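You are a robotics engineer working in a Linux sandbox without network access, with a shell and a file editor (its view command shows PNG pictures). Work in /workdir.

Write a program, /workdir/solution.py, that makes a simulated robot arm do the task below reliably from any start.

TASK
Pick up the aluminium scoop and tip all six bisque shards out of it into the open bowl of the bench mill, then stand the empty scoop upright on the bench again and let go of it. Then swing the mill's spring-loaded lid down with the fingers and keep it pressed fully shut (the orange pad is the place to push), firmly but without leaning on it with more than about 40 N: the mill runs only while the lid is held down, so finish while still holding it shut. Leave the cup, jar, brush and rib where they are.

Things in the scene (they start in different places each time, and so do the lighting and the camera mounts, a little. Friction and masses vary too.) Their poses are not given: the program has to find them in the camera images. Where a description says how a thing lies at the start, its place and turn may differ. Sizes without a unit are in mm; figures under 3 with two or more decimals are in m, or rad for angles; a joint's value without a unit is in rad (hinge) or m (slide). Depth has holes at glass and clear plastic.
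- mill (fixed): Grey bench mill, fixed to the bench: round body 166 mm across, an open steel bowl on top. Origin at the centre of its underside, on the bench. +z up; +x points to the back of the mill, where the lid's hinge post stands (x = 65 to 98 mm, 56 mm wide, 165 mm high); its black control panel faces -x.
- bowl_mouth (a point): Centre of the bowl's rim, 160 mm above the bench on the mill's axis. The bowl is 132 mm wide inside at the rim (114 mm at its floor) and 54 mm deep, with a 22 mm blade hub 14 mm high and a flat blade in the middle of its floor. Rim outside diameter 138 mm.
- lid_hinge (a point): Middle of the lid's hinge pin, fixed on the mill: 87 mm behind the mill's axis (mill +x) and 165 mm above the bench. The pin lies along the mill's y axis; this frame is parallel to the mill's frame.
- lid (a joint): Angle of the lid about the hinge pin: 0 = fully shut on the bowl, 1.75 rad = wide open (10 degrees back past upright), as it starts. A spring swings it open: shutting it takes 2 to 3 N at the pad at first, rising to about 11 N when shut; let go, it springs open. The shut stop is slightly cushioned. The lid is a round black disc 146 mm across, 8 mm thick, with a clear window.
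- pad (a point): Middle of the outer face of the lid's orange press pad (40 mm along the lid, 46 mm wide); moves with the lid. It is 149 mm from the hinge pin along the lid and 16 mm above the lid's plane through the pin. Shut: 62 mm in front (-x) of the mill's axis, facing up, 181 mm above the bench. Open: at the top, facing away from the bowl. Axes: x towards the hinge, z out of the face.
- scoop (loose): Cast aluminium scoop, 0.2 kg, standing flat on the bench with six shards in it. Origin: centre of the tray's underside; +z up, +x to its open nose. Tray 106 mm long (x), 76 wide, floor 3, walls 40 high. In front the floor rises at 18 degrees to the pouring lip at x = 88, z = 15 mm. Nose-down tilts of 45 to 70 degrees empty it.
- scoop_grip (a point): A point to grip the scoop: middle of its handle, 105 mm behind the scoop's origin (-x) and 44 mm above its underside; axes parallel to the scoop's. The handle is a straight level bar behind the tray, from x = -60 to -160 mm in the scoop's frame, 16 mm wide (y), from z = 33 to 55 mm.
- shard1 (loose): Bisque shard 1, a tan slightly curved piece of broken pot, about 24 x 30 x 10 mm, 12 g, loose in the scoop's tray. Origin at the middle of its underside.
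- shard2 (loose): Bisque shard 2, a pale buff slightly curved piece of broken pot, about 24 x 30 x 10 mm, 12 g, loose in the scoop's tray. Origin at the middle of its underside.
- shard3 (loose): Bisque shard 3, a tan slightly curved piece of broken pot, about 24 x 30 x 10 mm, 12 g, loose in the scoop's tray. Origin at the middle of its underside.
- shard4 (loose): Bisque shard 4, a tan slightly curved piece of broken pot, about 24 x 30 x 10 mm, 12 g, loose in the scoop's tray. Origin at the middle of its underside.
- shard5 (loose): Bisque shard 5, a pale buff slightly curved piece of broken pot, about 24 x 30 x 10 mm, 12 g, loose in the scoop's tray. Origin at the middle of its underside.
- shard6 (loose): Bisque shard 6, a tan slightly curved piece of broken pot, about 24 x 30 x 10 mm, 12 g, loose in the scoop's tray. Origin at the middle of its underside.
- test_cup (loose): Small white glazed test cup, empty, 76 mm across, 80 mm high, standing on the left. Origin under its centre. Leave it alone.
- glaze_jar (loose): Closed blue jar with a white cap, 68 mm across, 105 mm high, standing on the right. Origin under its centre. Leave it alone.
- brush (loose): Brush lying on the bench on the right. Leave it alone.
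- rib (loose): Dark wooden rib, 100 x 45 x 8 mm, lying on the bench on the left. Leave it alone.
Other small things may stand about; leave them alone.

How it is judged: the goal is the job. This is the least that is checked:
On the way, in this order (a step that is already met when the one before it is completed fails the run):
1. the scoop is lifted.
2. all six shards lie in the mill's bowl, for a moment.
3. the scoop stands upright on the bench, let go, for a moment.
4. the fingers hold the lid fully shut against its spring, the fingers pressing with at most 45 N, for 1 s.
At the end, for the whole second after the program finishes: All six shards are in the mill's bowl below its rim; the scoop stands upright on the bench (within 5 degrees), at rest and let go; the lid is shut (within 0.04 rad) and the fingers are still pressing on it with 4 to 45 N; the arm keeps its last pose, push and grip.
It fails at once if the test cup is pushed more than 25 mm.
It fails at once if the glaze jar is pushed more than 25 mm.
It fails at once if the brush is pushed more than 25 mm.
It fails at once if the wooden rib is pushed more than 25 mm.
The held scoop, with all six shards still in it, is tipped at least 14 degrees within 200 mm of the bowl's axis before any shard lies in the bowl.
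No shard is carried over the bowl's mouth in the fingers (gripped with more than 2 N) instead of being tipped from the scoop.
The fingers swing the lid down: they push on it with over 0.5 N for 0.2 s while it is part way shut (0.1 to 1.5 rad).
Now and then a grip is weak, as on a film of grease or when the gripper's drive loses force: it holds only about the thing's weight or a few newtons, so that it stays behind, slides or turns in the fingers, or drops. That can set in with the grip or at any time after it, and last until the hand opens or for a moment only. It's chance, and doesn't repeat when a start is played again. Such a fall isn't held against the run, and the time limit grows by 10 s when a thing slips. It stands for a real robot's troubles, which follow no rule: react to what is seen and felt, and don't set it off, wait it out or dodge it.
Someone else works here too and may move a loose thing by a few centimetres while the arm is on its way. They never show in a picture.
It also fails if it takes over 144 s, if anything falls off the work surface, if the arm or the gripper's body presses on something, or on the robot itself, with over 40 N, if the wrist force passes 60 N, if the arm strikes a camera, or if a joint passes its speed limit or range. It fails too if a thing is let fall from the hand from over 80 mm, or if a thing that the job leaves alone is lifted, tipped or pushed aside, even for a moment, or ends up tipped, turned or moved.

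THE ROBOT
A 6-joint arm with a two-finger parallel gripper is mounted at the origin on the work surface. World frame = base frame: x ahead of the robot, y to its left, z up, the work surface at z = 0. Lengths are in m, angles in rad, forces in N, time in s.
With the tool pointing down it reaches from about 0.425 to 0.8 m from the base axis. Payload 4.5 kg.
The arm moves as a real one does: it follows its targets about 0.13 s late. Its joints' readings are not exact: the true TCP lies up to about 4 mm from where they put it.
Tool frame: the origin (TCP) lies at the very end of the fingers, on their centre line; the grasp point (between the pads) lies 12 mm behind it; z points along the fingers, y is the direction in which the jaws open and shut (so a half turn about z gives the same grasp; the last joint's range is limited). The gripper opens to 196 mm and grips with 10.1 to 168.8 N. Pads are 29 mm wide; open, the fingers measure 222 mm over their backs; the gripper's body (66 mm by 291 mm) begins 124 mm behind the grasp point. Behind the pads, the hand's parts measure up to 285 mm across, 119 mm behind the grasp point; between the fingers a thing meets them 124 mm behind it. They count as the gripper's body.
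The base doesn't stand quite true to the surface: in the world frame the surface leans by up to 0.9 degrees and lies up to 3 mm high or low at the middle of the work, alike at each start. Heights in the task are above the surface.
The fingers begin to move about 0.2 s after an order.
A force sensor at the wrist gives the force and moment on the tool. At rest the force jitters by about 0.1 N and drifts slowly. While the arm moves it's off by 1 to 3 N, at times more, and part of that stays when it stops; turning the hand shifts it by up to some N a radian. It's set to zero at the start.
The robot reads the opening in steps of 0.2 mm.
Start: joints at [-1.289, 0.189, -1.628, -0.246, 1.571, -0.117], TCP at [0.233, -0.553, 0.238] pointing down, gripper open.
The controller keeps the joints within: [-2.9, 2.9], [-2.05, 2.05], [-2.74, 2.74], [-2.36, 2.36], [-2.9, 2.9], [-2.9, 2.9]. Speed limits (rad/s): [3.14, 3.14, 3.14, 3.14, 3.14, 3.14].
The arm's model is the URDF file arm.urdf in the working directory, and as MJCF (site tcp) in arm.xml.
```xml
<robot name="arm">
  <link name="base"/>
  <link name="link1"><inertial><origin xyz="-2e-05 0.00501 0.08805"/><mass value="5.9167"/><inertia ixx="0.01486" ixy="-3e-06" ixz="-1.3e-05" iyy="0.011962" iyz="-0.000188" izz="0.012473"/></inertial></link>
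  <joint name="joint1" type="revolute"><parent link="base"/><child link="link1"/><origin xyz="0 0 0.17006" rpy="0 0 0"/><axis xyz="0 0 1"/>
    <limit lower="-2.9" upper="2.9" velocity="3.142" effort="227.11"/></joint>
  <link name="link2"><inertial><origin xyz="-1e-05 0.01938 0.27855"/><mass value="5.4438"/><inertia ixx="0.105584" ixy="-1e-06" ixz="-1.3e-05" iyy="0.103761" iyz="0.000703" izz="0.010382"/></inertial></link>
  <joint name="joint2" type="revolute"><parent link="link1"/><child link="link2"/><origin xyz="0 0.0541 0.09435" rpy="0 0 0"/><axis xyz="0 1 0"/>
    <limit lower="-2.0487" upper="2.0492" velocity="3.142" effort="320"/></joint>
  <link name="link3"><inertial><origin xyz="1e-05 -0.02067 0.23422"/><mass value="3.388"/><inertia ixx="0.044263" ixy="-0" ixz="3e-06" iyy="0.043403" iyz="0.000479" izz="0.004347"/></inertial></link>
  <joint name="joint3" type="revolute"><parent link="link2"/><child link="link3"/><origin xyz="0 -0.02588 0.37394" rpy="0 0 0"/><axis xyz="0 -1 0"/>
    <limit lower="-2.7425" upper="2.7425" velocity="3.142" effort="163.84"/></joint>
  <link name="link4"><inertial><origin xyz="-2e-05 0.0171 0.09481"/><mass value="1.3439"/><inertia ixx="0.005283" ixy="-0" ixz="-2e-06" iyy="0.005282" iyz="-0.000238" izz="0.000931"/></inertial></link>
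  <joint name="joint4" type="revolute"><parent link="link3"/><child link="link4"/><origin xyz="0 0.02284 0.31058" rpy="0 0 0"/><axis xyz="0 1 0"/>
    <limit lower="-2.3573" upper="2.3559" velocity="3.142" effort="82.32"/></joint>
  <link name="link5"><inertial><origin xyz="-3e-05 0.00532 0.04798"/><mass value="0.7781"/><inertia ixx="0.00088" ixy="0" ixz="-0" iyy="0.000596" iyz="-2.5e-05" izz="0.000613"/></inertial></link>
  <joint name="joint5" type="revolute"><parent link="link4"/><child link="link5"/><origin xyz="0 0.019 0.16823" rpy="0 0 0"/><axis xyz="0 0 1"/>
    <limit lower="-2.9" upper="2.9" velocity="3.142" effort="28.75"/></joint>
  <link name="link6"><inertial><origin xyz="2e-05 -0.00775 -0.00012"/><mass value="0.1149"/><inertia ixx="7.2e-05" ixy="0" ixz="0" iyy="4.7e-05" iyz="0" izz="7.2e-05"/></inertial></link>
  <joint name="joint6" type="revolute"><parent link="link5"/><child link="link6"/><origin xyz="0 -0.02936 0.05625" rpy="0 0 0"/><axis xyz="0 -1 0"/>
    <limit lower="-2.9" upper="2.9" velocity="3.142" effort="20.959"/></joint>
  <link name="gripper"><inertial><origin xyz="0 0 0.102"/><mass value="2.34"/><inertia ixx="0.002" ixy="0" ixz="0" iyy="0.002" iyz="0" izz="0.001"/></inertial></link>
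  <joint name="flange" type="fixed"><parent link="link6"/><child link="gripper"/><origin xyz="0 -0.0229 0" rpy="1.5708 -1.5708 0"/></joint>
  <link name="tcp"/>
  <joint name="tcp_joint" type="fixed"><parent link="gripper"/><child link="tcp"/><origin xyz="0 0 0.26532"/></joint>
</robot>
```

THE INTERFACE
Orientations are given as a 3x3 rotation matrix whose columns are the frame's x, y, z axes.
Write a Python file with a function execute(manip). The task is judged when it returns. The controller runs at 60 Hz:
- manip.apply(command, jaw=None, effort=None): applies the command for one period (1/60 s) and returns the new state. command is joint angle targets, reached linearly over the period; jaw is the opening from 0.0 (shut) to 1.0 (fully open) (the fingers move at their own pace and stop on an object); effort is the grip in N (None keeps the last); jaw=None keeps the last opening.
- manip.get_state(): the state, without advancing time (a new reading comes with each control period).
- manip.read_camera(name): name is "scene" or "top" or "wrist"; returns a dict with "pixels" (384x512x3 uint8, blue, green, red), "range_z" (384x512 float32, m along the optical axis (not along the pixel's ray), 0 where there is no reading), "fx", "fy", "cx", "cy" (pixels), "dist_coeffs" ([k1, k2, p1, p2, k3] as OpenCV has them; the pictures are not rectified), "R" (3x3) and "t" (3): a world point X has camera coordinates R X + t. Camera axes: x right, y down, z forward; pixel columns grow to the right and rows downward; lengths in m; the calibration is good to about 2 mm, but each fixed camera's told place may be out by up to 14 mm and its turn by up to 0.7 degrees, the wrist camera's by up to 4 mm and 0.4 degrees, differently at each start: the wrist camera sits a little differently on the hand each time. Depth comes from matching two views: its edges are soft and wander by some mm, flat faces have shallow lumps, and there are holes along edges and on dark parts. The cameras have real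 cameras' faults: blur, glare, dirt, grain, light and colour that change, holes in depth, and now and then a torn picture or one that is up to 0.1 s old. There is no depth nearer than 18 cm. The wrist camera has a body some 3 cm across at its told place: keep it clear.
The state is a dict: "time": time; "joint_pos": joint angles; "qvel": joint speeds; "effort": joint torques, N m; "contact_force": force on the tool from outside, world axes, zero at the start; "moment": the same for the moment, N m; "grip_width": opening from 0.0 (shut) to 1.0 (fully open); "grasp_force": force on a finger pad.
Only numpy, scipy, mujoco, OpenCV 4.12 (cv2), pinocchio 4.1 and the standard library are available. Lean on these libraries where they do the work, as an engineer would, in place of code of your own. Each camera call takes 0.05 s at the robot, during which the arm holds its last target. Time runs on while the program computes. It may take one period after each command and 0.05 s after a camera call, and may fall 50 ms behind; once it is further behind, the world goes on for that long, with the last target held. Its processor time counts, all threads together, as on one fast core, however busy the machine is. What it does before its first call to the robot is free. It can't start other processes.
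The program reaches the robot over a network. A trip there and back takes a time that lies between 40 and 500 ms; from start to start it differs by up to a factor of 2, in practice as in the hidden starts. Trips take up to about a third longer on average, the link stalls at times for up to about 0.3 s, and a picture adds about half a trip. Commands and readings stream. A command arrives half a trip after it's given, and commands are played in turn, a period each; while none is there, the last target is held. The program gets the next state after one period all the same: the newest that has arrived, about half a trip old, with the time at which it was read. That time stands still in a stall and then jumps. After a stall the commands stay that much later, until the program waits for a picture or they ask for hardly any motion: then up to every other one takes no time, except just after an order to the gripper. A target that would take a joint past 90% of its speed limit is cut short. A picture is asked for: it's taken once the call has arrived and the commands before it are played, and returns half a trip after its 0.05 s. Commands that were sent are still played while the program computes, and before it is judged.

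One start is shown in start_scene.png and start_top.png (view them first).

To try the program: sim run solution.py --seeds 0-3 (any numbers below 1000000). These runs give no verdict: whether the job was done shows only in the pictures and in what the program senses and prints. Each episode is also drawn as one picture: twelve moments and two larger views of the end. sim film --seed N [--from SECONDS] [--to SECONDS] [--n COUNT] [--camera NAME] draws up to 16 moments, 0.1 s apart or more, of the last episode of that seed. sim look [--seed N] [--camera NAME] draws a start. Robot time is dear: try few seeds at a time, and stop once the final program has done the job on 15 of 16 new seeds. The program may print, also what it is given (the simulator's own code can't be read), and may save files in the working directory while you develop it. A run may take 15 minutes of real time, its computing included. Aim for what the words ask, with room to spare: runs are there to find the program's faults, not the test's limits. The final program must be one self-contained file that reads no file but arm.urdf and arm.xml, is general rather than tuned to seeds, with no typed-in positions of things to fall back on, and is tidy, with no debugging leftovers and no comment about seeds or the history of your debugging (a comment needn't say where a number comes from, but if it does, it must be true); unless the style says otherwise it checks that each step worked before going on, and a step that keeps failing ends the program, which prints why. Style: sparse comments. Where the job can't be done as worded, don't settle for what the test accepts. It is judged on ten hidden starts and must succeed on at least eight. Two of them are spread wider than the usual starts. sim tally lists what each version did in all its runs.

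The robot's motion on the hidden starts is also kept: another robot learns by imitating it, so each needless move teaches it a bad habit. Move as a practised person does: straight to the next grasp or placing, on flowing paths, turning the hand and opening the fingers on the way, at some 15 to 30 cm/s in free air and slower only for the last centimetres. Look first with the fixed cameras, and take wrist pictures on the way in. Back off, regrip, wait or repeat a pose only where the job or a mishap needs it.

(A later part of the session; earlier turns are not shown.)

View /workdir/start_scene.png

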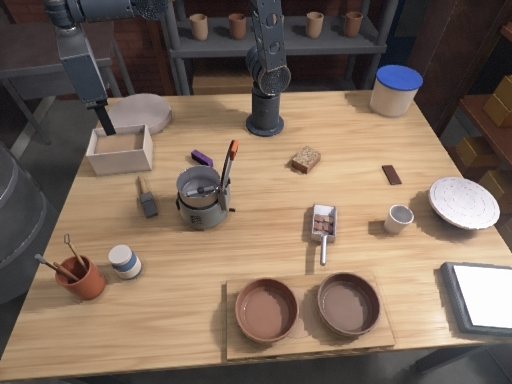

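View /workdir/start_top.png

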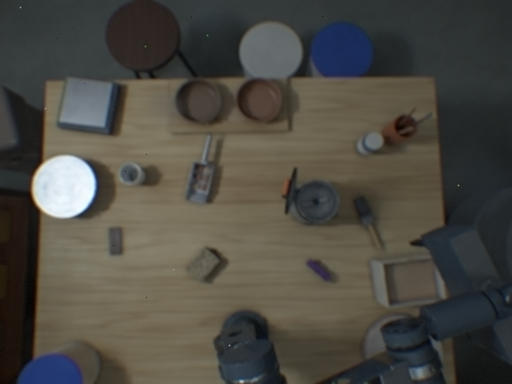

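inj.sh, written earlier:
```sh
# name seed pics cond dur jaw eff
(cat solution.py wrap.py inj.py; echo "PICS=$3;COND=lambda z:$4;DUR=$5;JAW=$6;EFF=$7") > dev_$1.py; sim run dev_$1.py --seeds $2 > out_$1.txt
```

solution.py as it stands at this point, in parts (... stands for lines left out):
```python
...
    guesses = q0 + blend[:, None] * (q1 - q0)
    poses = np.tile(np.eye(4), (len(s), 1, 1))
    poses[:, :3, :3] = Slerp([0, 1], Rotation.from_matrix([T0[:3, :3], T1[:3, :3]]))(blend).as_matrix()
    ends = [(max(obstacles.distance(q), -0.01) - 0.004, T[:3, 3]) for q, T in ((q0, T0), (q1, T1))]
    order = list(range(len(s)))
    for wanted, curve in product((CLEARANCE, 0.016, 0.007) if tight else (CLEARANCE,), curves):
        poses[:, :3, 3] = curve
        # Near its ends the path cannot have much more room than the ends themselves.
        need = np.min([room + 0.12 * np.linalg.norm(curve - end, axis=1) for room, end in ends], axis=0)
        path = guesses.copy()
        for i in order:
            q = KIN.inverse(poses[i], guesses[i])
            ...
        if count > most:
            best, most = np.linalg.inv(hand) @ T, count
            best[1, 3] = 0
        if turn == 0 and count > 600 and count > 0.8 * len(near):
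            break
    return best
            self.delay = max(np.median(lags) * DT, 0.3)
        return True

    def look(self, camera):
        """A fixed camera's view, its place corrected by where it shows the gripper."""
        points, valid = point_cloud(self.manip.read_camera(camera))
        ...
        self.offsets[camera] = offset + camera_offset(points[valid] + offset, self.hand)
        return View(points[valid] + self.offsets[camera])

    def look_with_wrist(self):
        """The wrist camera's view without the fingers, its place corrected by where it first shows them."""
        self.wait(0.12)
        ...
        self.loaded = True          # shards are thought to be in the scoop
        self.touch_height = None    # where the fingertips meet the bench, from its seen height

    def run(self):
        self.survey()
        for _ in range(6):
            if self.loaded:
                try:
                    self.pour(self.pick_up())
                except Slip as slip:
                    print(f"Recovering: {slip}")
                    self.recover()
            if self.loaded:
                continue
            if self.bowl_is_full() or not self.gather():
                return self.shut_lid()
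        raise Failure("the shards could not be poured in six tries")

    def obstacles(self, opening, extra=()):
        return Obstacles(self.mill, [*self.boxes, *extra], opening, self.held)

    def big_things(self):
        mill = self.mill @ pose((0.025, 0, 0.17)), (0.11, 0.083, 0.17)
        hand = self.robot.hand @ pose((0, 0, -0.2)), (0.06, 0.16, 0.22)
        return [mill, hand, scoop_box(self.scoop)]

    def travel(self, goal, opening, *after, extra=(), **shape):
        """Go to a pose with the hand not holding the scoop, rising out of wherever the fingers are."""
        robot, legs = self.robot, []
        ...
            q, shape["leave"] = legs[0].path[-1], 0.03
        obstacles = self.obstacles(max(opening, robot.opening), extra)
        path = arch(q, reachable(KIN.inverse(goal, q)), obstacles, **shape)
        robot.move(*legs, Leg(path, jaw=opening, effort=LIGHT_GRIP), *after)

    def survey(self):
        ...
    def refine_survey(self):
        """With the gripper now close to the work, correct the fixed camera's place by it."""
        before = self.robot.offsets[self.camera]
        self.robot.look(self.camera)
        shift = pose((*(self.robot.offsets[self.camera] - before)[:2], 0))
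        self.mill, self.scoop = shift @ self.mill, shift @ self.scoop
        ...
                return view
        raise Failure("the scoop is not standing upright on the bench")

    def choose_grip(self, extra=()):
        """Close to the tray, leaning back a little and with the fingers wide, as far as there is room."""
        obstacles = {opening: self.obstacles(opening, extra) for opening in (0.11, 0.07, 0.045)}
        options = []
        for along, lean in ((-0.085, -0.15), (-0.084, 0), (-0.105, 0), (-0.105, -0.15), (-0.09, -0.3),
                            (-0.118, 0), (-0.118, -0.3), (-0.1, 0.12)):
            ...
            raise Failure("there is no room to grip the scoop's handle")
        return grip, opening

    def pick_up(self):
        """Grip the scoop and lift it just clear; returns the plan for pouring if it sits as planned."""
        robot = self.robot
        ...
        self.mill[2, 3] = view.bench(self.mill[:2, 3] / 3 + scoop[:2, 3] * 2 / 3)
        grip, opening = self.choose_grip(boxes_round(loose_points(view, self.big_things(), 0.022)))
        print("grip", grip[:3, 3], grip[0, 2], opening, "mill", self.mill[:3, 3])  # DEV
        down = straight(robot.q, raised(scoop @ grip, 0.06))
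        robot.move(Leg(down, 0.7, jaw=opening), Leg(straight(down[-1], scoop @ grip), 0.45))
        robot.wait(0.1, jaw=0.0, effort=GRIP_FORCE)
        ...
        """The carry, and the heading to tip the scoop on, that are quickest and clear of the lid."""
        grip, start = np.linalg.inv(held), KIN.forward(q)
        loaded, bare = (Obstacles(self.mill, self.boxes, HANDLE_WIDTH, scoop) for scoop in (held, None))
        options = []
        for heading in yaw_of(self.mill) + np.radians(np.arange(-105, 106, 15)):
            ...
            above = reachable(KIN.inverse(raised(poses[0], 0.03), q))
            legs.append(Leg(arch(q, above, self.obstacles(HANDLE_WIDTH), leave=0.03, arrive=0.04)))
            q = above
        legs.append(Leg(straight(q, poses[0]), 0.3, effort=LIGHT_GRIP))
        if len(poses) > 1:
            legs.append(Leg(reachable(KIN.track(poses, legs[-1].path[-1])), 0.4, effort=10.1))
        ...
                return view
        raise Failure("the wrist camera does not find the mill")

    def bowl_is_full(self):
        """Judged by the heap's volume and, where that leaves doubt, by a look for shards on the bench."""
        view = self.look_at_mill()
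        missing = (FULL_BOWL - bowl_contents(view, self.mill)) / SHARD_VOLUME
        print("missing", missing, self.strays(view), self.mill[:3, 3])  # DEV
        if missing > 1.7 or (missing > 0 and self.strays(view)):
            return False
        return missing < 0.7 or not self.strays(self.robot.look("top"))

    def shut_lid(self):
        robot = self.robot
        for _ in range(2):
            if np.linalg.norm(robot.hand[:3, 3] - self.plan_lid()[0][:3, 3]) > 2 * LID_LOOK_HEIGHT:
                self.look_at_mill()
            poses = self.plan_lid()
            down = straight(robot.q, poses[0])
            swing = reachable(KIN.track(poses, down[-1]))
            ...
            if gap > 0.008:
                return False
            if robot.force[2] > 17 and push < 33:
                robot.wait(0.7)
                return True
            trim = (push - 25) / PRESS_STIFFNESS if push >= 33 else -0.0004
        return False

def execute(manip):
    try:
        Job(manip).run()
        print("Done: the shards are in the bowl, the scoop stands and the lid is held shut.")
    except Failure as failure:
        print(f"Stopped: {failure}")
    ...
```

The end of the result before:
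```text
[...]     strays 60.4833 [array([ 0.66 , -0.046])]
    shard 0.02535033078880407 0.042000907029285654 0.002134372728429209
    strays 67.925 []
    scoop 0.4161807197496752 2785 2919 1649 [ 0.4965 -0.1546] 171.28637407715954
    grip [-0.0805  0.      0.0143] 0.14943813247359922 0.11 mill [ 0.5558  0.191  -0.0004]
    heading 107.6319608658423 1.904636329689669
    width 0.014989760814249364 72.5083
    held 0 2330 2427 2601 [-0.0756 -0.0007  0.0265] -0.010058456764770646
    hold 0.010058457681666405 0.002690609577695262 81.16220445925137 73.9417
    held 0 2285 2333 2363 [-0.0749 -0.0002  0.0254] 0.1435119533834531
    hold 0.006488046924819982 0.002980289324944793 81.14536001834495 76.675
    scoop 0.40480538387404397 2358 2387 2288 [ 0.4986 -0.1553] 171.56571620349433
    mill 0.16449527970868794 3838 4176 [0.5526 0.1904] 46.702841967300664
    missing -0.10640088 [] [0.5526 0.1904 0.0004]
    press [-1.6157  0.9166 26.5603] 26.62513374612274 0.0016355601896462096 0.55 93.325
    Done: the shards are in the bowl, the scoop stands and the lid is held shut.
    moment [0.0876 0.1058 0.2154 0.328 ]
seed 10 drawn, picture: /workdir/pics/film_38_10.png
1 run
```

View /workdir/pics/film_38_10.png

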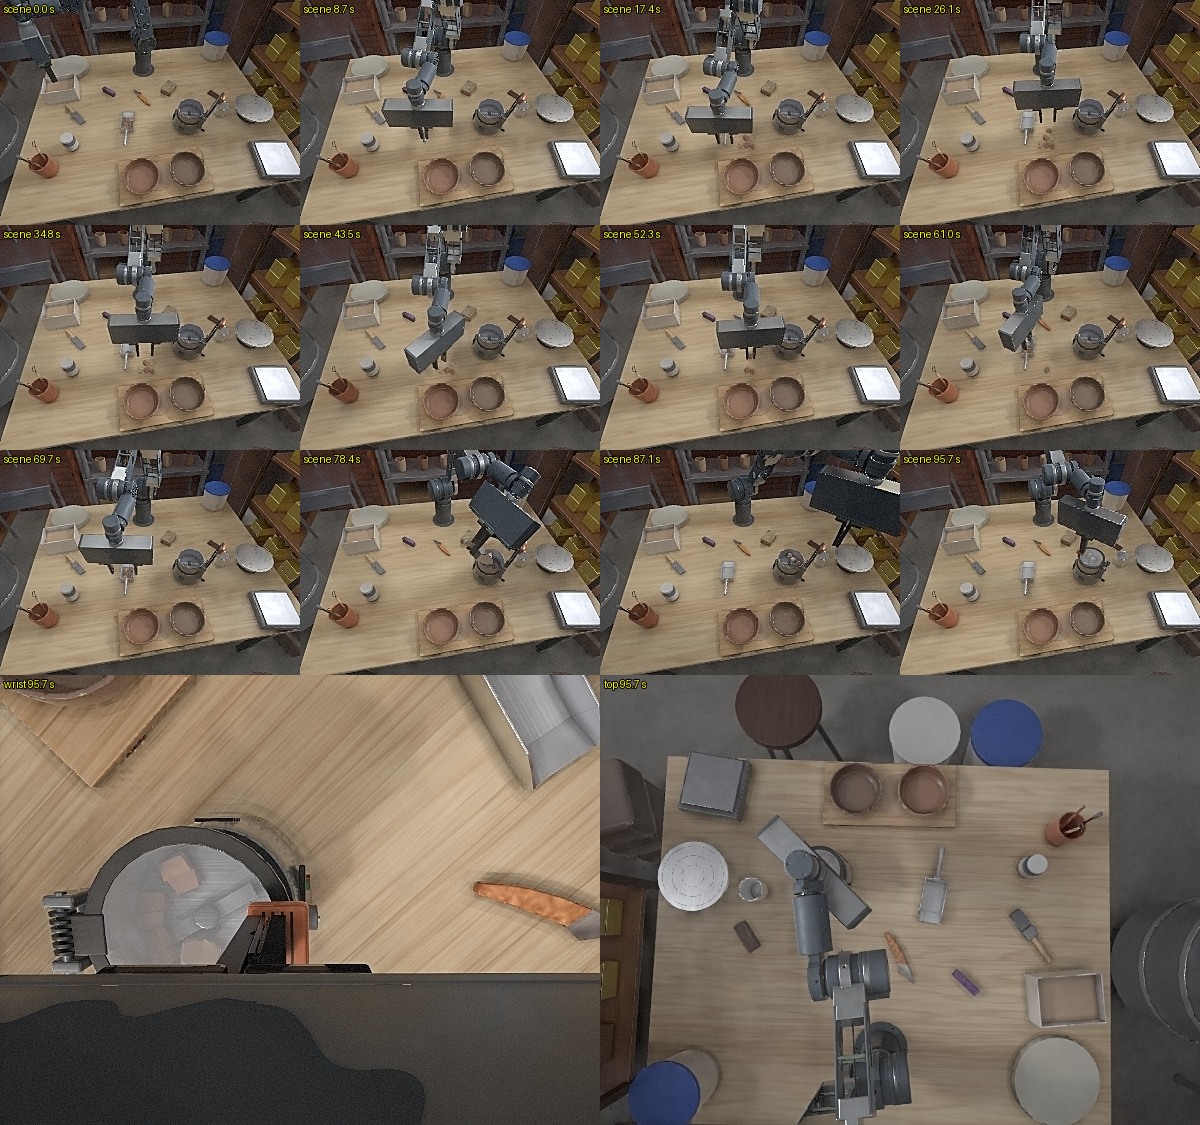

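```bash
cd /workdir; python3 - <<'E'
s=open('solution.py').read()
def rep(a,b):
    global s
    assert s.count(a)==1,(s.count(a),a)
    s=s.replace(a,b)
def between(a,b,new):
    global s
    i=s.index(a);j=s.index(b,i);s=s[:i]+new+s[j:]
between("    def look(self, camera):","    def look_with_wrist",'''    def look(self, camera, recalibrate=False):
        """A fixed camera's view, its place corrected by where it shows the gripper."""
        points, valid = point_cloud(self.manip.read_camera(camera))
        if recalibrate or camera not in self.offsets:
            offset = self.offsets.get(camera, np.zeros(3))
            self.offsets[camera] = offset + camera_offset(points[valid] + offset, self.hand)
        return View(points[valid] + self.offsets[camera])

''')
rep("self.robot.look(self.camera)","self.robot.look(self.camera, recalibrate=True)")
rep("count > 600 and count > 0.8","count > 500 and count > 0.8")
rep("ends = [(max(obstacles.distance(q), -0.01) - 0.004, T[:3, 3]) for q, T in ((q0, T0), (q1, T1))]","rooms = np.array([[obstacles.distance(q0)], [obstacles.distance(q1)]]) - 0.004")
rep("""        need = np.min([room + 0.12 * np.linalg.norm(curve - end, axis=1) for room, end in ends], axis=0)
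""","""        away = np.linalg.norm(curve - curve[[0, -1], None], axis=2)
        need = np.minimum(rooms + 0.5 * away, np.maximum(rooms, 0) + 0.12 * away).min(0)
""")
between("    def run(self):","    def obstacles",'''    def run(self):
        self.survey()
        searched = False
        for _ in range(7):
            if self.loaded:
                try:
                    self.pour(self.pick_up())
                except Slip as slip:
                    print(f"Recovering: {slip}")
                    self.recover()
            elif self.bowl_is_full(searched):
                return self.shut_lid()
            elif searched:
                raise Failure("shards are missing from the bowl and cannot be found")
            else:
                searched = not self.gather()
        raise Failure("the shards keep failing to reach the bowl")

''')
rep("def bowl_is_full(self):","def bowl_is_full(self, searched):")
rep('''        if missing > 1.7 or (missing > 0 and self.strays(view)):
            return False
        return missing < 0.7 or not self.strays(self.robot.look("top"))
''','''        if missing > 1.7:
            return False
        if missing < 0 or searched:
            return True
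        return not self.strays(view) and (missing < 0.7 or not self.strays(self.robot.look("top")))
''')
rep('''            if np.linalg.norm(robot.hand[:3, 3] - self.plan_lid()[0][:3, 3]) > 2 * LID_LOOK_HEIGHT:
                self.look_at_mill()
''','')
rep("def travel(self, goal, opening, *after, extra=(), **shape):","def travel(self, goal, opening, extra=(), **shape):")
rep("effort=LIGHT_GRIP), *after)","effort=LIGHT_GRIP))")
between("    def choose_grip","        options = []",'''    def choose_grip(self):
        """Close to the tray, leaning back a little and with the fingers wide, as far as there is room."""
        obstacles = {opening: self.obstacles(opening) for opening in (0.11, 0.07, 0.045)}
''')
between("    def pick_up(self):","        down = straight(robot.q, raised(scoop @ grip",'''    def approach_scoop(self):
        """Go above the handle and find the scoop exactly."""
        robot = self.robot
        for _ in range(3):
            grip, opening = self.choose_grip()
            self.travel(raised(self.scoop @ grip, 0.11), opening, arrive=0.02)
            first_visit = "wrist" not in robot.offsets
            if first_visit:
                self.refine_survey()
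            view = robot.look_with_wrist()
            scoop = find_scoop(view, self.scoop)
            if scoop is None:
                self.find_scoop_again()
                continue
            error, self.scoop = scoop[:2, 3] - self.scoop[:2, 3], scoop
            if first_visit:
                # A scoop that nobody has moved shows what is left of the fixed camera's error.
                self.mill[:2, 3] += 0.8 * error * (np.linalg.norm(error) < 0.013)
                self.boxes += boxes_round(loose_points(view, self.big_things(), 0.022))
            self.mill[2, 3] = view.bench((self.mill[:2, 3] + 2 * scoop[:2, 3]) / 3)
            return
        raise Failure("the wrist camera does not find the scoop")

    def pick_up(self):
        """Grip the scoop and lift it just clear; returns the plan for pouring if it sits as planned."""
        self.approach_scoop()
        robot, scoop = self.robot, self.scoop
        grip, opening = self.choose_grip()
        print("grip", grip[:3, 3], grip[0, 2], opening, "mill", self.mill[:3, 3])  # DEV
''')
rep("                robot.wait(0.7)\n","                robot.wait(0.5)\n")
rep('''        Job(manip).run()
        print("Done: the shards are in the bowl, the scoop stands and the lid is held shut.")''','''        job = Job(manip)
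        job.run()
        print(f"Done: the lid is held shut with {np.linalg.norm(job.robot.force):.0f} N.")''')
open('solution.py','w').write(s)
E
python3 mock.py 0 80 | tail -5 & python3 mock.py 1 80 | tail -5; wait; bash inj.sh h 12 3 "z>.30" 0.3 None 10.1; cat out_h.txt; sed -n '/^class Robot/,$p' solution.py
```

```text
seed 12: ran (33.98 s, 0.51 s of it while the program computed)
  peaks (forces smoothed over 0.04 s; joint_speed as a share of its limit): {'wrist_N': 27.02, 'joint_speed': 0.26}
  printed:
    d/run_1799225093092426974.pkl
    offset 2739 2832 [ 0.0076 -0.0073  0.0076]
    mill 0.14152324079748313 355 397 [ 0.4668 -0.1288] 48.364632743301
    scoop 0.287967853291196 236 288 87 [0.5619 0.2764] 130.18424931868776
    offset 1336 1471 [-0.0062  0.0071 -0.01  ]
    wrist offset 1131 1139 [-0.0006  0.0009 -0.    ]
    scoop 0.4403495534360249 2601 2733 1523 [0.5474 0.2768] 130.5099384569104
    grip [-0.0805  0.      0.0143] 0.14943813247359922 0.11 mill [ 0.454  -0.127   0.0039]
    heading 78.364632743301 3.274989029201742
    width 0.015210198473282444 7.9667
    held 0 2412 2467 4466 [-0.0751 -0.0002  0.0274] 0.002595453222515759
    hold 0.002595452811777605 0.0024621239117244903 80.65654421647196 9.275
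    held 0 2305 2358 2398 [-0.0762  0.      0.0261] 0.14877018962861108
    hold 0.0012298788358831403 0.001314964476172305 80.63830890994723 13.425
    INJECT 14.675 0.3002383167706876
    Recovering: the scoop slipped or was knocked on the way down
    held 0 2282 2331 2348 [-0.0747 -0.0005  0.0271] 1.1251340176665172
    hold 0.01181775365151147 0.002137810962076021 80.3011460283733 16.7083
    scoop 0.4395374691371542 2477 2526 2405 [0.5496 0.2751] 130.44690002070212
    mill 0.1638162099086954 4023 4251 [ 0.4606 -0.1284] 48.233305132230164
    missing 0.5027923 [] [ 0.4606 -0.1284  0.0028]
    press [-0.1884 -0.2356 24.3026] 24.304505757017225 -0.001978120514671819 0.48333333333333334 31.8
    Done: the lid is held shut with 24 N.
    moment [0.2064 0.2076 0.252  0.2762]
seed 12 drawn, picture: /workdir/pics/film_39_12.png
1 run
class Robot:
    def __init__(self, manip):
        self.manip = manip
        self.state = manip.get_state()
        self.q = np.array(self.state["joint_pos"])
        self.delay = 0.6        # from giving a command to reading its effect
        self.effort = 0.0
        self.slackened = False  # the pads' force has dipped since this was last cleared
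        self.offsets = {}
        self.felt = deque(maxlen=16)

    @property
    def hand(self):
        return KIN.forward(self.q)

    @property
    def opening(self):
        return self.state["grip_width"] * JAW_SPAN

    @property
    def force(self):
        return np.asarray(self.state["contact_force"])

    @property
    def weak(self):
        return self.state["grasp_force"] < self.effort / 2

    def send(self, q, jaw=None, effort=None):
        self.q = q
        self.effort = effort or self.effort
        self.state = self.manip.apply(q, jaw=None if jaw is None else jaw / JAW_SPAN, effort=effort)
        self.slackened |= self.weak

    def wait(self, seconds, jaw=None, effort=None):
        self.send(self.q, jaw, effort)
        for _ in range(round(seconds / DT) - 1):
            self.send(self.q)

    def move(self, *legs, alarm=None):
        """Follow the legs without stopping between them; brakes and returns False if the alarm goes."""
        rows, starts = timed(legs)
        orders = {start: (leg.jaw, leg.effort) for start, leg in zip(starts, legs)}
        lags = []
        self.felt.clear()
        for i, q in enumerate(rows):
            self.send(q, *orders.get(i, ()))
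            if i > 70:
                lags.append(np.abs(rows[i - 70:i] - self.state["joint_pos"]).sum(1)[::-1].argmin() + 1)
            if alarm and alarm():
                for k in np.minimum(i + np.cumsum(np.linspace(1, 0, 12)), len(rows) - 1):
                    self.send(np.array([np.interp(k, np.arange(len(rows)), joint) for joint in rows.T]))
                return False
        if len(lags) > 30:
            self.delay = max(np.median(lags) * DT, 0.3)
        return True

    def look(self, camera, recalibrate=False):
        """A fixed camera's view, its place corrected by where it shows the gripper."""
        points, valid = point_cloud(self.manip.read_camera(camera))
        if recalibrate or camera not in self.offsets:
            offset = self.offsets.get(camera, np.zeros(3))
            self.offsets[camera] = offset + camera_offset(points[valid] + offset, self.hand)
        return View(points[valid] + self.offsets[camera])

    def look_with_wrist(self):
        """The wrist camera's view without the fingers, its place corrected by where it first shows them."""
        self.wait(0.12)
        points, valid = point_cloud(self.manip.read_camera("wrist"))
        points = to_local(self.hand, points)
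        if "wrist" not in self.offsets:
            self.wait(DT)
            self.offsets["wrist"] = wrist_offset(points[valid], self.opening)
        points += self.offsets["wrist"]
        fingers = valid & (np.abs(points[..., 0]) < 0.02) & (points[..., 2] < 0.004)
        valid &= cv2.dilate(fingers.astype(np.uint8), np.ones((7, 7), np.uint8)) == 0
        return View(to_world(self.hand, points[valid]))

    def await_grip(self):
        """Wait for the closing fingers to stop; returns the width of what they grip."""
        before, widths = self.opening, deque(maxlen=4)
        for _ in range(round(2.5 / DT)):
            self.send(self.q)
            widths.append(self.opening)
            if self.opening < 0.002 or (self.opening < before - 0.003 and np.ptp(widths) < 0.001
                                        and self.state["grasp_force"] > 5):
                break
        return self.opening

    def load_moment(self):
        """Nose-down moment of the held scoop over the last quarter second; None if it cannot be told."""
        if self.felt and self.felt[-1][0] == self.state["time"]:
            return None
        T = KIN.forward(self.state["joint_pos"])
        twist = KIN.jacobian() @ self.state["qvel"]
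        velocity = twist[:3] - np.cross(twist[3:], 0.14 * T[:3, 2])
        moment = T[:3, 1] @ self.state["moment"] + HAND_MOMENT * 9.81 * T[2, 0]
        self.felt.append((self.state["time"], velocity, moment))
        times, velocities, moments = zip(*self.felt)
        if len(times) < self.felt.maxlen or times[-1] - times[0] > 0.35 or T[2, 2] > -0.95 or T[2, 3] < 0.04:
            return None
        acceleration = (velocities[-1] - velocities[0]) / (times[-1] - times[0])
        return np.mean(moments) + 0.9 * HAND_MOMENT * T[:3, 0] @ acceleration

    def creep_to_stop(self, travel, hard):
        """Sink until a hard stop is felt, so slowly that the late readings cost under a millimetre."""
        start, depth, stale = self.hand, 0.0, 0
        # Pushing down bends the wrist outwards; slanting towards the base keeps the push upright.
        direction = np.array([*-0.5 * start[:2, 3] / np.linalg.norm(start[:2, 3]), -1])
        pushes = deque(maxlen=15)
        settled = self.state["time"] + self.delay + 0.35
        while depth < travel:
            then = self.state["time"]
            depth += 0.0009 / self.delay * DT * (stale < 3)
            self.send(reachable(KIN.inverse(pose(depth * direction) @ start, self.q)))
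            stale = stale + 1 if self.state["time"] == then else 0
            pushes.append(self.force[2])
            if pushes[-1] > hard or (self.state["time"] > settled and pushes[-1] > min(pushes) + 2):
                return True
        return False


# ---------------------------------------------------------------- the job

class Job:
    def __init__(self, manip):
        self.robot = Robot(manip)
        self.parked = self.robot.q
        self.mill = self.scoop = self.camera = None
        self.boxes = []
        self.grip = None            # the hand in the scoop's frame as it was gripped
        self.held = None            # the scoop in the hand's frame while it is held
        self.loaded = True          # shards are thought to be in the scoop
        self.touch_height = None    # where the fingertips meet the bench, from its seen height

    def run(self):
        self.survey()
        searched = False
        for _ in range(7):
            if self.loaded:
                try:
                    self.pour(self.pick_up())
                except Slip as slip:
                    print(f"Recovering: {slip}")
                    self.recover()
            elif self.bowl_is_full(searched):
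                return self.shut_lid()
            elif searched:
                raise Failure("shards are missing from the bowl and cannot be found")
            else:
                searched = not self.gather()
        raise Failure("the shards keep failing to reach the bowl")

    def obstacles(self, opening, extra=()):
        return Obstacles(self.mill, [*self.boxes, *extra], opening, self.held)

    def big_things(self):
        mill = self.mill @ pose((0.025, 0, 0.17)), (0.11, 0.083, 0.17)
        hand = self.robot.hand @ pose((0, 0, -0.2)), (0.06, 0.16, 0.22)
        return [mill, hand, scoop_box(self.scoop)]

    def travel(self, goal, opening, extra=(), **shape):
        """Go to a pose with the hand not holding the scoop, rising out of wherever the fingers are."""
        robot, legs = self.robot, []
        q = robot.q
        if robot.hand[2, 3] < 0.07:
            legs.append(Leg(straight(q, raised(robot.hand, 0.075 - robot.hand[2, 3])), 0.7))
            q, shape["leave"] = legs[0].path[-1], 0.03
        obstacles = self.obstacles(max(opening, robot.opening), extra)
        path = arch(q, reachable(KIN.inverse(goal, q)), obstacles, **shape)
        robot.move(*legs, Leg(path, jaw=opening, effort=LIGHT_GRIP))

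    def survey(self):
        for camera in ("top", "scene", "top"):
            view = self.robot.look(camera)
            self.mill, self.scoop = find_mill(view), find_scoop(view)
            if self.mill is not None and self.scoop is not None:
                self.boxes = boxes_round(loose_points(view, self.big_things(), 0.022))
                self.camera = camera
                return
        raise Failure("the mill or the scoop is not to be seen")

    def refine_survey(self):
        """With the gripper now close to the work, correct the fixed camera's place by it."""
        before = self.robot.offsets[self.camera]
        self.robot.look(self.camera, recalibrate=True)
        shift = pose((*(self.robot.offsets[self.camera] - before)[:2], 0))
        self.mill, self.scoop = shift @ self.mill, shift @ self.scoop
        self.boxes = [(shift @ T, half) for T, half in self.boxes]

    def find_scoop_again(self):
        """Returns the view that shows it; the arm steps aside if it hides the scoop."""
        for step_aside, camera in ((False, "top"), (True, "top"), (False, "scene")):
            if step_aside:
                self.travel(KIN.forward(self.parked), 0.06)
            view = self.robot.look(camera)
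            scoop = find_scoop(view)
            if scoop is not None:
                self.scoop = raised(scoop, self.scoop[2, 3] - scoop[2, 3])
                return view
        raise Failure("the scoop is not standing upright on the bench")

    def choose_grip(self):
        """Close to the tray, leaning back a little and with the fingers wide, as far as there is room."""
        obstacles = {opening: self.obstacles(opening) for opening in (0.11, 0.07, 0.045)}
        options = []
        for along, lean in ((-0.085, -0.15), (-0.084, 0), (-0.105, 0), (-0.105, -0.15), (-0.09, -0.3),
                            (-0.118, 0), (-0.118, -0.3), (-0.1, 0.12)):
            grip = handle_grip(along, lean)
            path = KIN.track(line(raised(self.scoop @ grip, 0.2), self.scoop @ grip), self.robot.q)
            for opening in obstacles if path is not None else ():
                room = obstacles[opening].room(path[3:])
                if room > 0.022:
                    return grip, opening
                options.append((room, grip, opening))
        room, grip, opening = max(options, key=lambda option: option[0], default=(0, None, None))
        if room < 0.003:
            raise Failure("there is no room to grip the scoop's handle")
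        return grip, opening

    def approach_scoop(self):
        """Go above the handle and find the scoop exactly."""
        robot = self.robot
        for _ in range(3):
            grip, opening = self.choose_grip()
            self.travel(raised(self.scoop @ grip, 0.11), opening, arrive=0.02)
            first_visit = "wrist" not in robot.offsets
            if first_visit:
                self.refine_survey()
            view = robot.look_with_wrist()
            scoop = find_scoop(view, self.scoop)
            if scoop is None:
                self.find_scoop_again()
                continue
            error, self.scoop = scoop[:2, 3] - self.scoop[:2, 3], scoop
            if first_visit:
                # A scoop that nobody has moved shows what is left of the fixed camera's error.
                self.mill[:2, 3] += 0.8 * error * (np.linalg.norm(error) < 0.013)
                self.boxes += boxes_round(loose_points(view, self.big_things(), 0.022))
            self.mill[2, 3] = view.bench((self.mill[:2, 3] + 2 * scoop[:2, 3]) / 3)
            return
        raise Failure("the wrist camera does not find the scoop")

    def pick_up(self):
        """Grip the scoop and lift it just clear; returns the plan for pouring if it sits as planned."""
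        self.approach_scoop()
        robot, scoop = self.robot, self.scoop
        grip, opening = self.choose_grip()
        print("grip", grip[:3, 3], grip[0, 2], opening, "mill", self.mill[:3, 3])  # DEV
        down = straight(robot.q, raised(scoop @ grip, 0.06))
        robot.move(Leg(down, 0.7, jaw=opening), Leg(straight(down[-1], scoop @ grip), 0.45))
        robot.wait(0.1, jaw=0.0, effort=GRIP_FORCE)
        lift = straight(robot.q, raised(robot.hand, 0.03))
        plan = self.plan_pour(lift[-1], np.linalg.inv(grip))
        width = robot.await_grip()
        print("width", width, robot.state["time"])  # DEV
        if not 0.012 < width < 0.023:
            raise Slip("the fingers did not close on the handle")
        self.grip, self.held = grip, np.linalg.inv(grip)
< truncated lines 288-304 >
...o_local(held, HANDLE_IN_HAND))
                print("hold", angle_between(before, held), slide, robot.state["grasp_force"], robot.state["time"])  # DEV
                if angle_between(before, held) > 0.025 or slide > 0.0045:
                    self.held = held
                return self.held is not before
        if robot.hand[2, 3] > 0.08 and robot.state["grasp_force"] > 2:
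            raise Failure("the fingers grip something, but the scoop is not to be seen in them")
        self.held = None
        raise Slip("the scoop is not to be seen in the fingers")

    def check_hold(self, most_turn, least_depth):
        self.measure_hold()
        depth = HANDLE_TOP - to_local(self.held, (0, 0, 0))[2]
        if angle_between(np.linalg.inv(self.grip), self.held) > most_turn or depth < least_depth:
            raise Slip("the scoop has shifted in the fingers")
        if self.robot.weak:
            raise Slip("the grip is weak")

    def knock_or_drop(self):
        return self.robot.opening < HANDLE_WIDTH / 2 or np.linalg.norm(self.robot.force) > 15

    def carry_alarm(self):
        moment = self.robot.load_moment()
        if moment is not None: MOM.append(moment)  # DEV
        hanging = moment is not None and moment < (0.08 if self.loaded else 0.03)
        return hanging or self.robot.slackened or self.knock_or_drop()

    def plan_pour(self, q, held):
        """The carry, and the heading to tip the scoop on, that are quickest and clear of the lid."""
        grip, start = np.linalg.inv(held), KIN.forward(q)
        loaded, bare = (Obstacles(self.mill, self.boxes, HANDLE_WIDTH, scoop) for scoop in (held, None))
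        options = []
        for heading in yaw_of(self.mill) + np.radians(np.arange(-105, 106, 15)):
            poses = [T @ grip for T in pour_poses(self.mill, heading)[::2]]
            path = KIN.track(poses, q)
            room = -1 if path is None else min(loaded.room(path[:2]), bare.room(path))
            if room > 0.015:
                cost = 0.2 * np.abs(path[-1] - path[0]).sum() + 150 * max(CLEARANCE - room, 0)
                direct = max(np.linalg.norm(poses[0][:3, 3] - start[:3, 3]) / SPEED,
                             angle_between(poses[0], start) / TURN_SPEED)
                options.append((cost + direct, cost, heading, path[0]))
        best, least = None, np.inf
        for bound, cost, heading, goal in sorted(options, key=lambda option: option[0]):
            if bound + 0.8 > least:
                break
            try:
                carry = arch(q, goal, loaded, leave=0.04, tight=best is None)
            except Failure:
                continue
            cost += len(timed([Leg(carry)])[0]) * DT - 0.4
            if cost < least:
                best, least = (carry, heading), cost
        if best is None:
            raise Failure("there is no clear way to tip the scoop over the bowl")
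        print("heading", np.degrees(best[1]), least)  # DEV
        return best

    def pour(self, plan):
        """Carry the scoop to the bowl, tip it and take it back to its place."""
        robot = self.robot
        for attempt in range(3):
            carry, heading = plan or self.plan_pour(robot.q, self.held)
            if robot.move(Leg(carry, 0.9), alarm=self.carry_alarm):
                break
            print("Recovering: the scoop did not ride steadily")
            self.check_hold(0.35, 0.02)
            plan = None
        else:
            raise Slip("the scoop keeps shifting")
        way_back = [] if self.measure_hold() or attempt else [Leg(carry[::-1])]
        # Already at the bowl, a scoop that has sagged is better tipped from there than carried back full.
        tilt = pitch_of(robot.hand @ self.held)
        poses = [T @ np.linalg.inv(self.held) for T in pour_poses(self.mill, heading) if pitch_of(T) > tilt + 0.03]
        tipping = KIN.track([robot.hand, *poses], robot.q)
        if tilt > 0.7 or tipping is None:
            raise Slip("the scoop has turned too far in the fingers")
        if not robot.move(Leg(tipping, 0.6), alarm=self.knock_or_drop):
            raise Slip("the scoop was knocked or dropped while tipping")
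        robot.wait(0.45)
        self.loaded = False
        self.put_down(Leg(tipping[::-1]), *way_back)

    def put_down(self, *before):
        """Stand the scoop where it was taken from; one that hangs nose down is rocked flat on its lip."""
        robot = self.robot
        q = before[-1].path[-1] if before else robot.q
        sag = pitch_of(self.grip @ self.held)
        if sag < 0.1:
            poses = [self.scoop @ np.linalg.inv(self.held)]
        else:
            pivot = np.array([to_local(self.held, HANDLE_IN_HAND)[0], 0, HANDLE_HEIGHT])
            upright = self.scoop @ self.grip
            upright[:3, 3] = 0
            poses = [pose(to_world(T, pivot)) @ upright @ pose(-to_world(self.held, pivot))
                     for T in standing_poses(self.scoop, sag)]
        legs = list(before)
        if np.linalg.norm(KIN.forward(q)[:3, 3] - poses[0][:3, 3]) > 0.05:
            above = reachable(KIN.inverse(raised(poses[0], 0.03), q))
            legs.append(Leg(arch(q, above, self.obstacles(HANDLE_WIDTH), leave=0.03, arrive=0.04)))
            q = above
        legs.append(Leg(straight(q, poses[0]), 0.3, effort=LIGHT_GRIP))
        if len(poses) > 1:
            legs.append(Leg(reachable(KIN.track(poses, legs[-1].path[-1])), 0.4, effort=10.1))
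        if not robot.move(*legs, alarm=self.carry_alarm if before else self.knock_or_drop):
            raise Slip("the scoop slipped or was knocked on the way down")
        robot.wait(0.3, jaw=0.06)
        self.held = None
        scoop = find_scoop(robot.look_with_wrist(), self.scoop)
        if scoop is None:
            raise Slip("the scoop does not stand where it was put")
        self.scoop = scoop

    def recover(self):
        """Get the scoop standing on the bench with the hand empty, and any spilt shards back in it."""
        robot = self.robot
        airborne, spilt, standing = robot.hand[2, 3] > 0.08, False, False
        for _ in range(3):
            if self.held is not None:
                try:
                    self.measure_hold()
                    spilt |= pitch_of(robot.hand @ self.held) > 0.5
                    self.put_down()
                    standing = True
                except Slip as slip:
                    print(f"Recovering: {slip}")
        if self.held is not None:
            raise Failure("the scoop could not be put down")
        if not standing:
            robot.wait(0.4, jaw=max(robot.opening + 0.02, 0.06))
        if self.loaded and airborne and (spilt or not standing):
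            self.gather()
        elif not self.loaded and not standing:
            self.find_scoop_again()

    def strays(self, view):
        """Boxes round the low, small things that lie where nothing stood at the start."""
        return [(T, half) for T, half in boxes_round(loose_points(view, self.big_things(), 0.006))
                if 0.003 < half[2] < 0.018 and max(half[:2]) < 0.055 and np.linalg.norm(T[:2, 3]) < 0.82
                and all(box_distance(to_local(B, T[None, :3, 3]), 0, size)[0] > 0.012 for B, size in self.boxes)]

    def gather(self):
        """Put the shards that lie on the bench into the scoop; returns whether it then holds any."""
        robot = self.robot
        self.travel(KIN.forward(self.parked), 0.06)
        places = [T[:2, 3] for T, _ in self.strays(self.find_scoop_again())]
        self.travel(self.scoop @ hand_down((0.02, 0, 0.16), np.pi), 0.06)
        view = robot.look_with_wrist()
        scoop = find_scoop(view, self.scoop)
        self.scoop = self.scoop if scoop is None else scoop
        self.loaded = tray_has_shards(view, self.scoop)
        print("strays", self.loaded, places)  # DEV
        for attempt in range(11):
            if not places:
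                return self.loaded
            xy = places.pop(np.argmin([np.linalg.norm(place - robot.hand[:2, 3]) for place in places]))
            above = hand_down((*xy, 0.1), np.arctan2(xy[1], xy[0]))
            above = raised(above, 0.1 * (self.obstacles(0.06).distance(reachable(KIN.inverse(above, robot.q))) < 0.02))
            self.travel(above, 0.06, extra=[scoop_box(self.scoop)], leave=0.02)
            view = robot.look_with_wrist()
            heaps = sorted(self.strays(view), key=lambda box: np.linalg.norm(box[0][:2, 3] - xy))
            seen = view.points[::7, :2]
            places = [place for place in places if np.count_nonzero(np.linalg.norm(seen - place, axis=1) < 0.02) < 100]
            if heaps and np.linalg.norm(heaps[0][0][:2, 3] - xy) < 0.05:
                if self.fetch_shard(view, heaps[0], attempt) and max(heaps[0][1][:2]) < 0.023:
                    heaps.pop(0)
            places += [T[:2, 3] for T, _ in heaps]
            print("strays", robot.state["time"], places)  # DEV
        raise Failure("the spilt shards could not all be picked up")

    def fetch_shard(self, view, heap, number):
        """Pinch a shard and lay it in the scoop's tray; returns whether that worked."""
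        robot, tray = self.robot, [scoop_box(self.scoop)]
        for grasp, opening in shard_grasps(view, heap, np.arctan2(heap[0][1, 3], heap[0][0, 3])):
            path = KIN.track(line(raised(grasp, 0.06), grasp), robot.q)
            if path is not None and self.obstacles(opening, tray).room(path) > 0.003:
                break
        else:
            raise Failure("a spilt shard lies where the fingers cannot get at it")
        down = straight(path[0], raised(grasp, self.touch_height + 0.0015 if self.touch_height is not None else 0.006))
        robot.move(Leg(arch(robot.q, path[0], self.obstacles(opening, tray)), 0.8, jaw=opening), Leg(down, 0.4))
        if self.touch_height is None:
            robot.creep_to_stop(0.012, hard=5)
            self.touch_height = robot.hand[2, 3] - grasp[2, 3] + 0.001
            robot.move(Leg(straight(robot.q, raised(grasp, self.touch_height + 0.0015))))
        robot.wait(0.1, jaw=0.0, effort=LIGHT_GRIP)
        width = robot.await_grip()
        print("shard", width, opening, self.touch_height)  # DEV
        if width < 0.005:
            robot.wait(0.3, jaw=opening)
            return False
        drop = pose(to_world(self.scoop, ((-0.022, 0.004, 0.026)[number % 3], 0, 0.046)))
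        drop[:3, :3] = robot.hand[:3, :3]
        up = straight(robot.q, raised(robot.hand, 0.06))
        carry = arch(up[-1], reachable(KIN.inverse(raised(drop, 0.04), robot.q)), self.obstacles(width, tray),
                     leave=0.02, arrive=0.02, not_over=self.mill)
        robot.move(Leg(up, 0.7), Leg(carry), Leg(straight(carry[-1], drop), 0.5))
        kept = robot.opening > 0.005
        robot.wait(0.4, jaw=width + 0.012)
        self.loaded |= kept
        return kept

    def plan_lid(self):
        """The swing with an upright hand, or one leaning over the lid where that is out of reach."""
        for lean in (0, 0.2, 0.4):
            poses = lid_poses(self.mill, lean)
            if KIN.track([raised(poses[0], LID_LOOK_HEIGHT + 0.01), *poses], self.robot.q) is not None:
                return poses
        raise Failure("the lid is out of the arm's reach")

    def look_at_mill(self):
        """Go above and behind the lid and find the mill exactly; returns the view."""
        self.travel(raised(self.plan_lid()[0], LID_LOOK_HEIGHT), 0.0, extra=[scoop_box(self.scoop)])
        for _ in range(3):
            view = self.robot.look_with_wrist()
            mill = find_mill(view, self.mill)
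            if mill is not None:
                self.mill = mill
                return view
        raise Failure("the wrist camera does not find the mill")

    def bowl_is_full(self, searched):
        """Judged by the heap's volume and, where that leaves doubt, by a look for shards on the bench."""
        view = self.look_at_mill()
        missing = (FULL_BOWL - bowl_contents(view, self.mill)) / SHARD_VOLUME
        print("missing", missing, self.strays(view), self.mill[:3, 3])  # DEV
        if missing > 1.7:
            return False
        if missing < 0 or searched:
            return True
        return not self.strays(view) and (missing < 0.7 or not self.strays(self.robot.look("top")))

    def shut_lid(self):
        robot = self.robot
        for _ in range(2):
            poses = self.plan_lid()
            down = straight(robot.q, poses[0])
            swing = reachable(KIN.track(poses, down[-1]))
            robot.move(Leg(down, 0.7), Leg(swing[:-2], 0.65), Leg(swing[-3:], 0.25))
            if robot.creep_to_stop(0.014, hard=18) and self.hold_shut():
                return
            print("Recovering: the lid did not come to its stop")
            if robot.force[2] > 5:
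                robot.move(Leg(np.vstack([robot.q, swing[-2::-1]]), 0.6), Leg(down[::-1], 0.7))
            self.look_at_mill()
        raise Failure("the lid does not shut")

    def hold_shut(self):
        robot = self.robot
        trim = 0.0003
        for _ in range(5):
            robot.send(reachable(KIN.inverse(raised(robot.hand, trim), robot.q)))
            robot.wait(robot.delay + 0.3)
            push = np.linalg.norm(robot.force)
            gap = KIN.forward(robot.state["joint_pos"])[2, 3] - self.mill[2, 3] - HINGE[2] - 0.016
            print("press", robot.force, push, gap, robot.delay, robot.state["time"])  # DEV
            if gap > 0.008:
                return False
            if robot.force[2] > 17 and push < 33:
                robot.wait(0.5)
                return True
            trim = (push - 25) / PRESS_STIFFNESS if push >= 33 else -0.0004
        return False


MOM = []  # DEV


def execute(manip):
    try:
        job = Job(manip)
        job.run()
        print(f"Done: the lid is held shut with {np.linalg.norm(job.robot.force):.0f} N.")
    except Failure as failure:
        print(f"Stopped: {failure}")
    print("moment", np.percentile(MOM, [0, 5, 50, 100]))  # DEV
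Traceback (most recent call last):
  File "/workdir/mock.py", line 38, in <module>
    R=[trial(k,float(sys.argv[1]),len(sys.argv)>3)[:2] for k in range(int(sys.argv[2]))];R=np.array(R);print(R[:,0].mean(),np.percentile(R[R[:,0]>0,1],[0,50,100]))
       ~~~~~^^^^^^^^^^^^^^^^^^^^^^^^^^^^^^^^^^^^^^
  File "/workdir/mock.py", line 31, in trial
    try:j.run();res='ok'
        ~~~~~^^
  File "/workdir/solution.py", line 719, in run
    self.pour(self.pick_up())
              ~~~~~~~~~~~~^^
  File "/workdir/solution.py", line 823, in pick_up
    self.approach_scoop()
    ~~~~~~~~~~~~~~~~~~~^^
  File "/workdir/solution.py", line 806, in approach_scoop
    self.refine_survey()
    ~~~~~~~~~~~~~~~~~~^^
  File "/workdir/solution.py", line 763, in refine_survey
    self.robot.look(self.camera, recalibrate=True)
    ~~~~~~~~~~~~~~~^^^^^^^^^^^^^^^^^^^^^^^^^^^^^^^
TypeError: trial.<locals>.<lambda>() got an unexpected keyword argument 'recalibrate'
Traceback (most recent call last):
  File "/workdir/mock.py", line 38, in <module>
    R=[trial(k,float(sys.argv[1]),len(sys.argv)>3)[:2] for k in range(int(sys.argv[2]))];R=np.array(R);print(R[:,0].mean(),np.percentile(R[R[:,0]>0,1],[0,50,100]))
       ~~~~~^^^^^^^^^^^^^^^^^^^^^^^^^^^^^^^^^^^^^^
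  File "/workdir/mock.py", line 31, in trial
    try:j.run();res='ok'
        ~~~~~^^
  File "/workdir/solution.py", line 719, in run
    self.pour(self.pick_up())
              ~~~~~~~~~~~~^^
  File "/workdir/solution.py", line 823, in pick_up
    self.approach_scoop()
    ~~~~~~~~~~~~~~~~~~~^^
  File "/workdir/solution.py", line 806, in approach_scoop
    self.refine_survey()
    ~~~~~~~~~~~~~~~~~~^^
  File "/workdir/solution.py", line 763, in refine_survey
    self.robot.look(self.camera, recalibrate=True)
    ~~~~~~~~~~~~~~~^^^^^^^^^^^^^^^^^^^^^^^^^^^^^^^
TypeError: trial.<locals>.<lambda>() got an unexpected keyword argument 'recalibrate'
```

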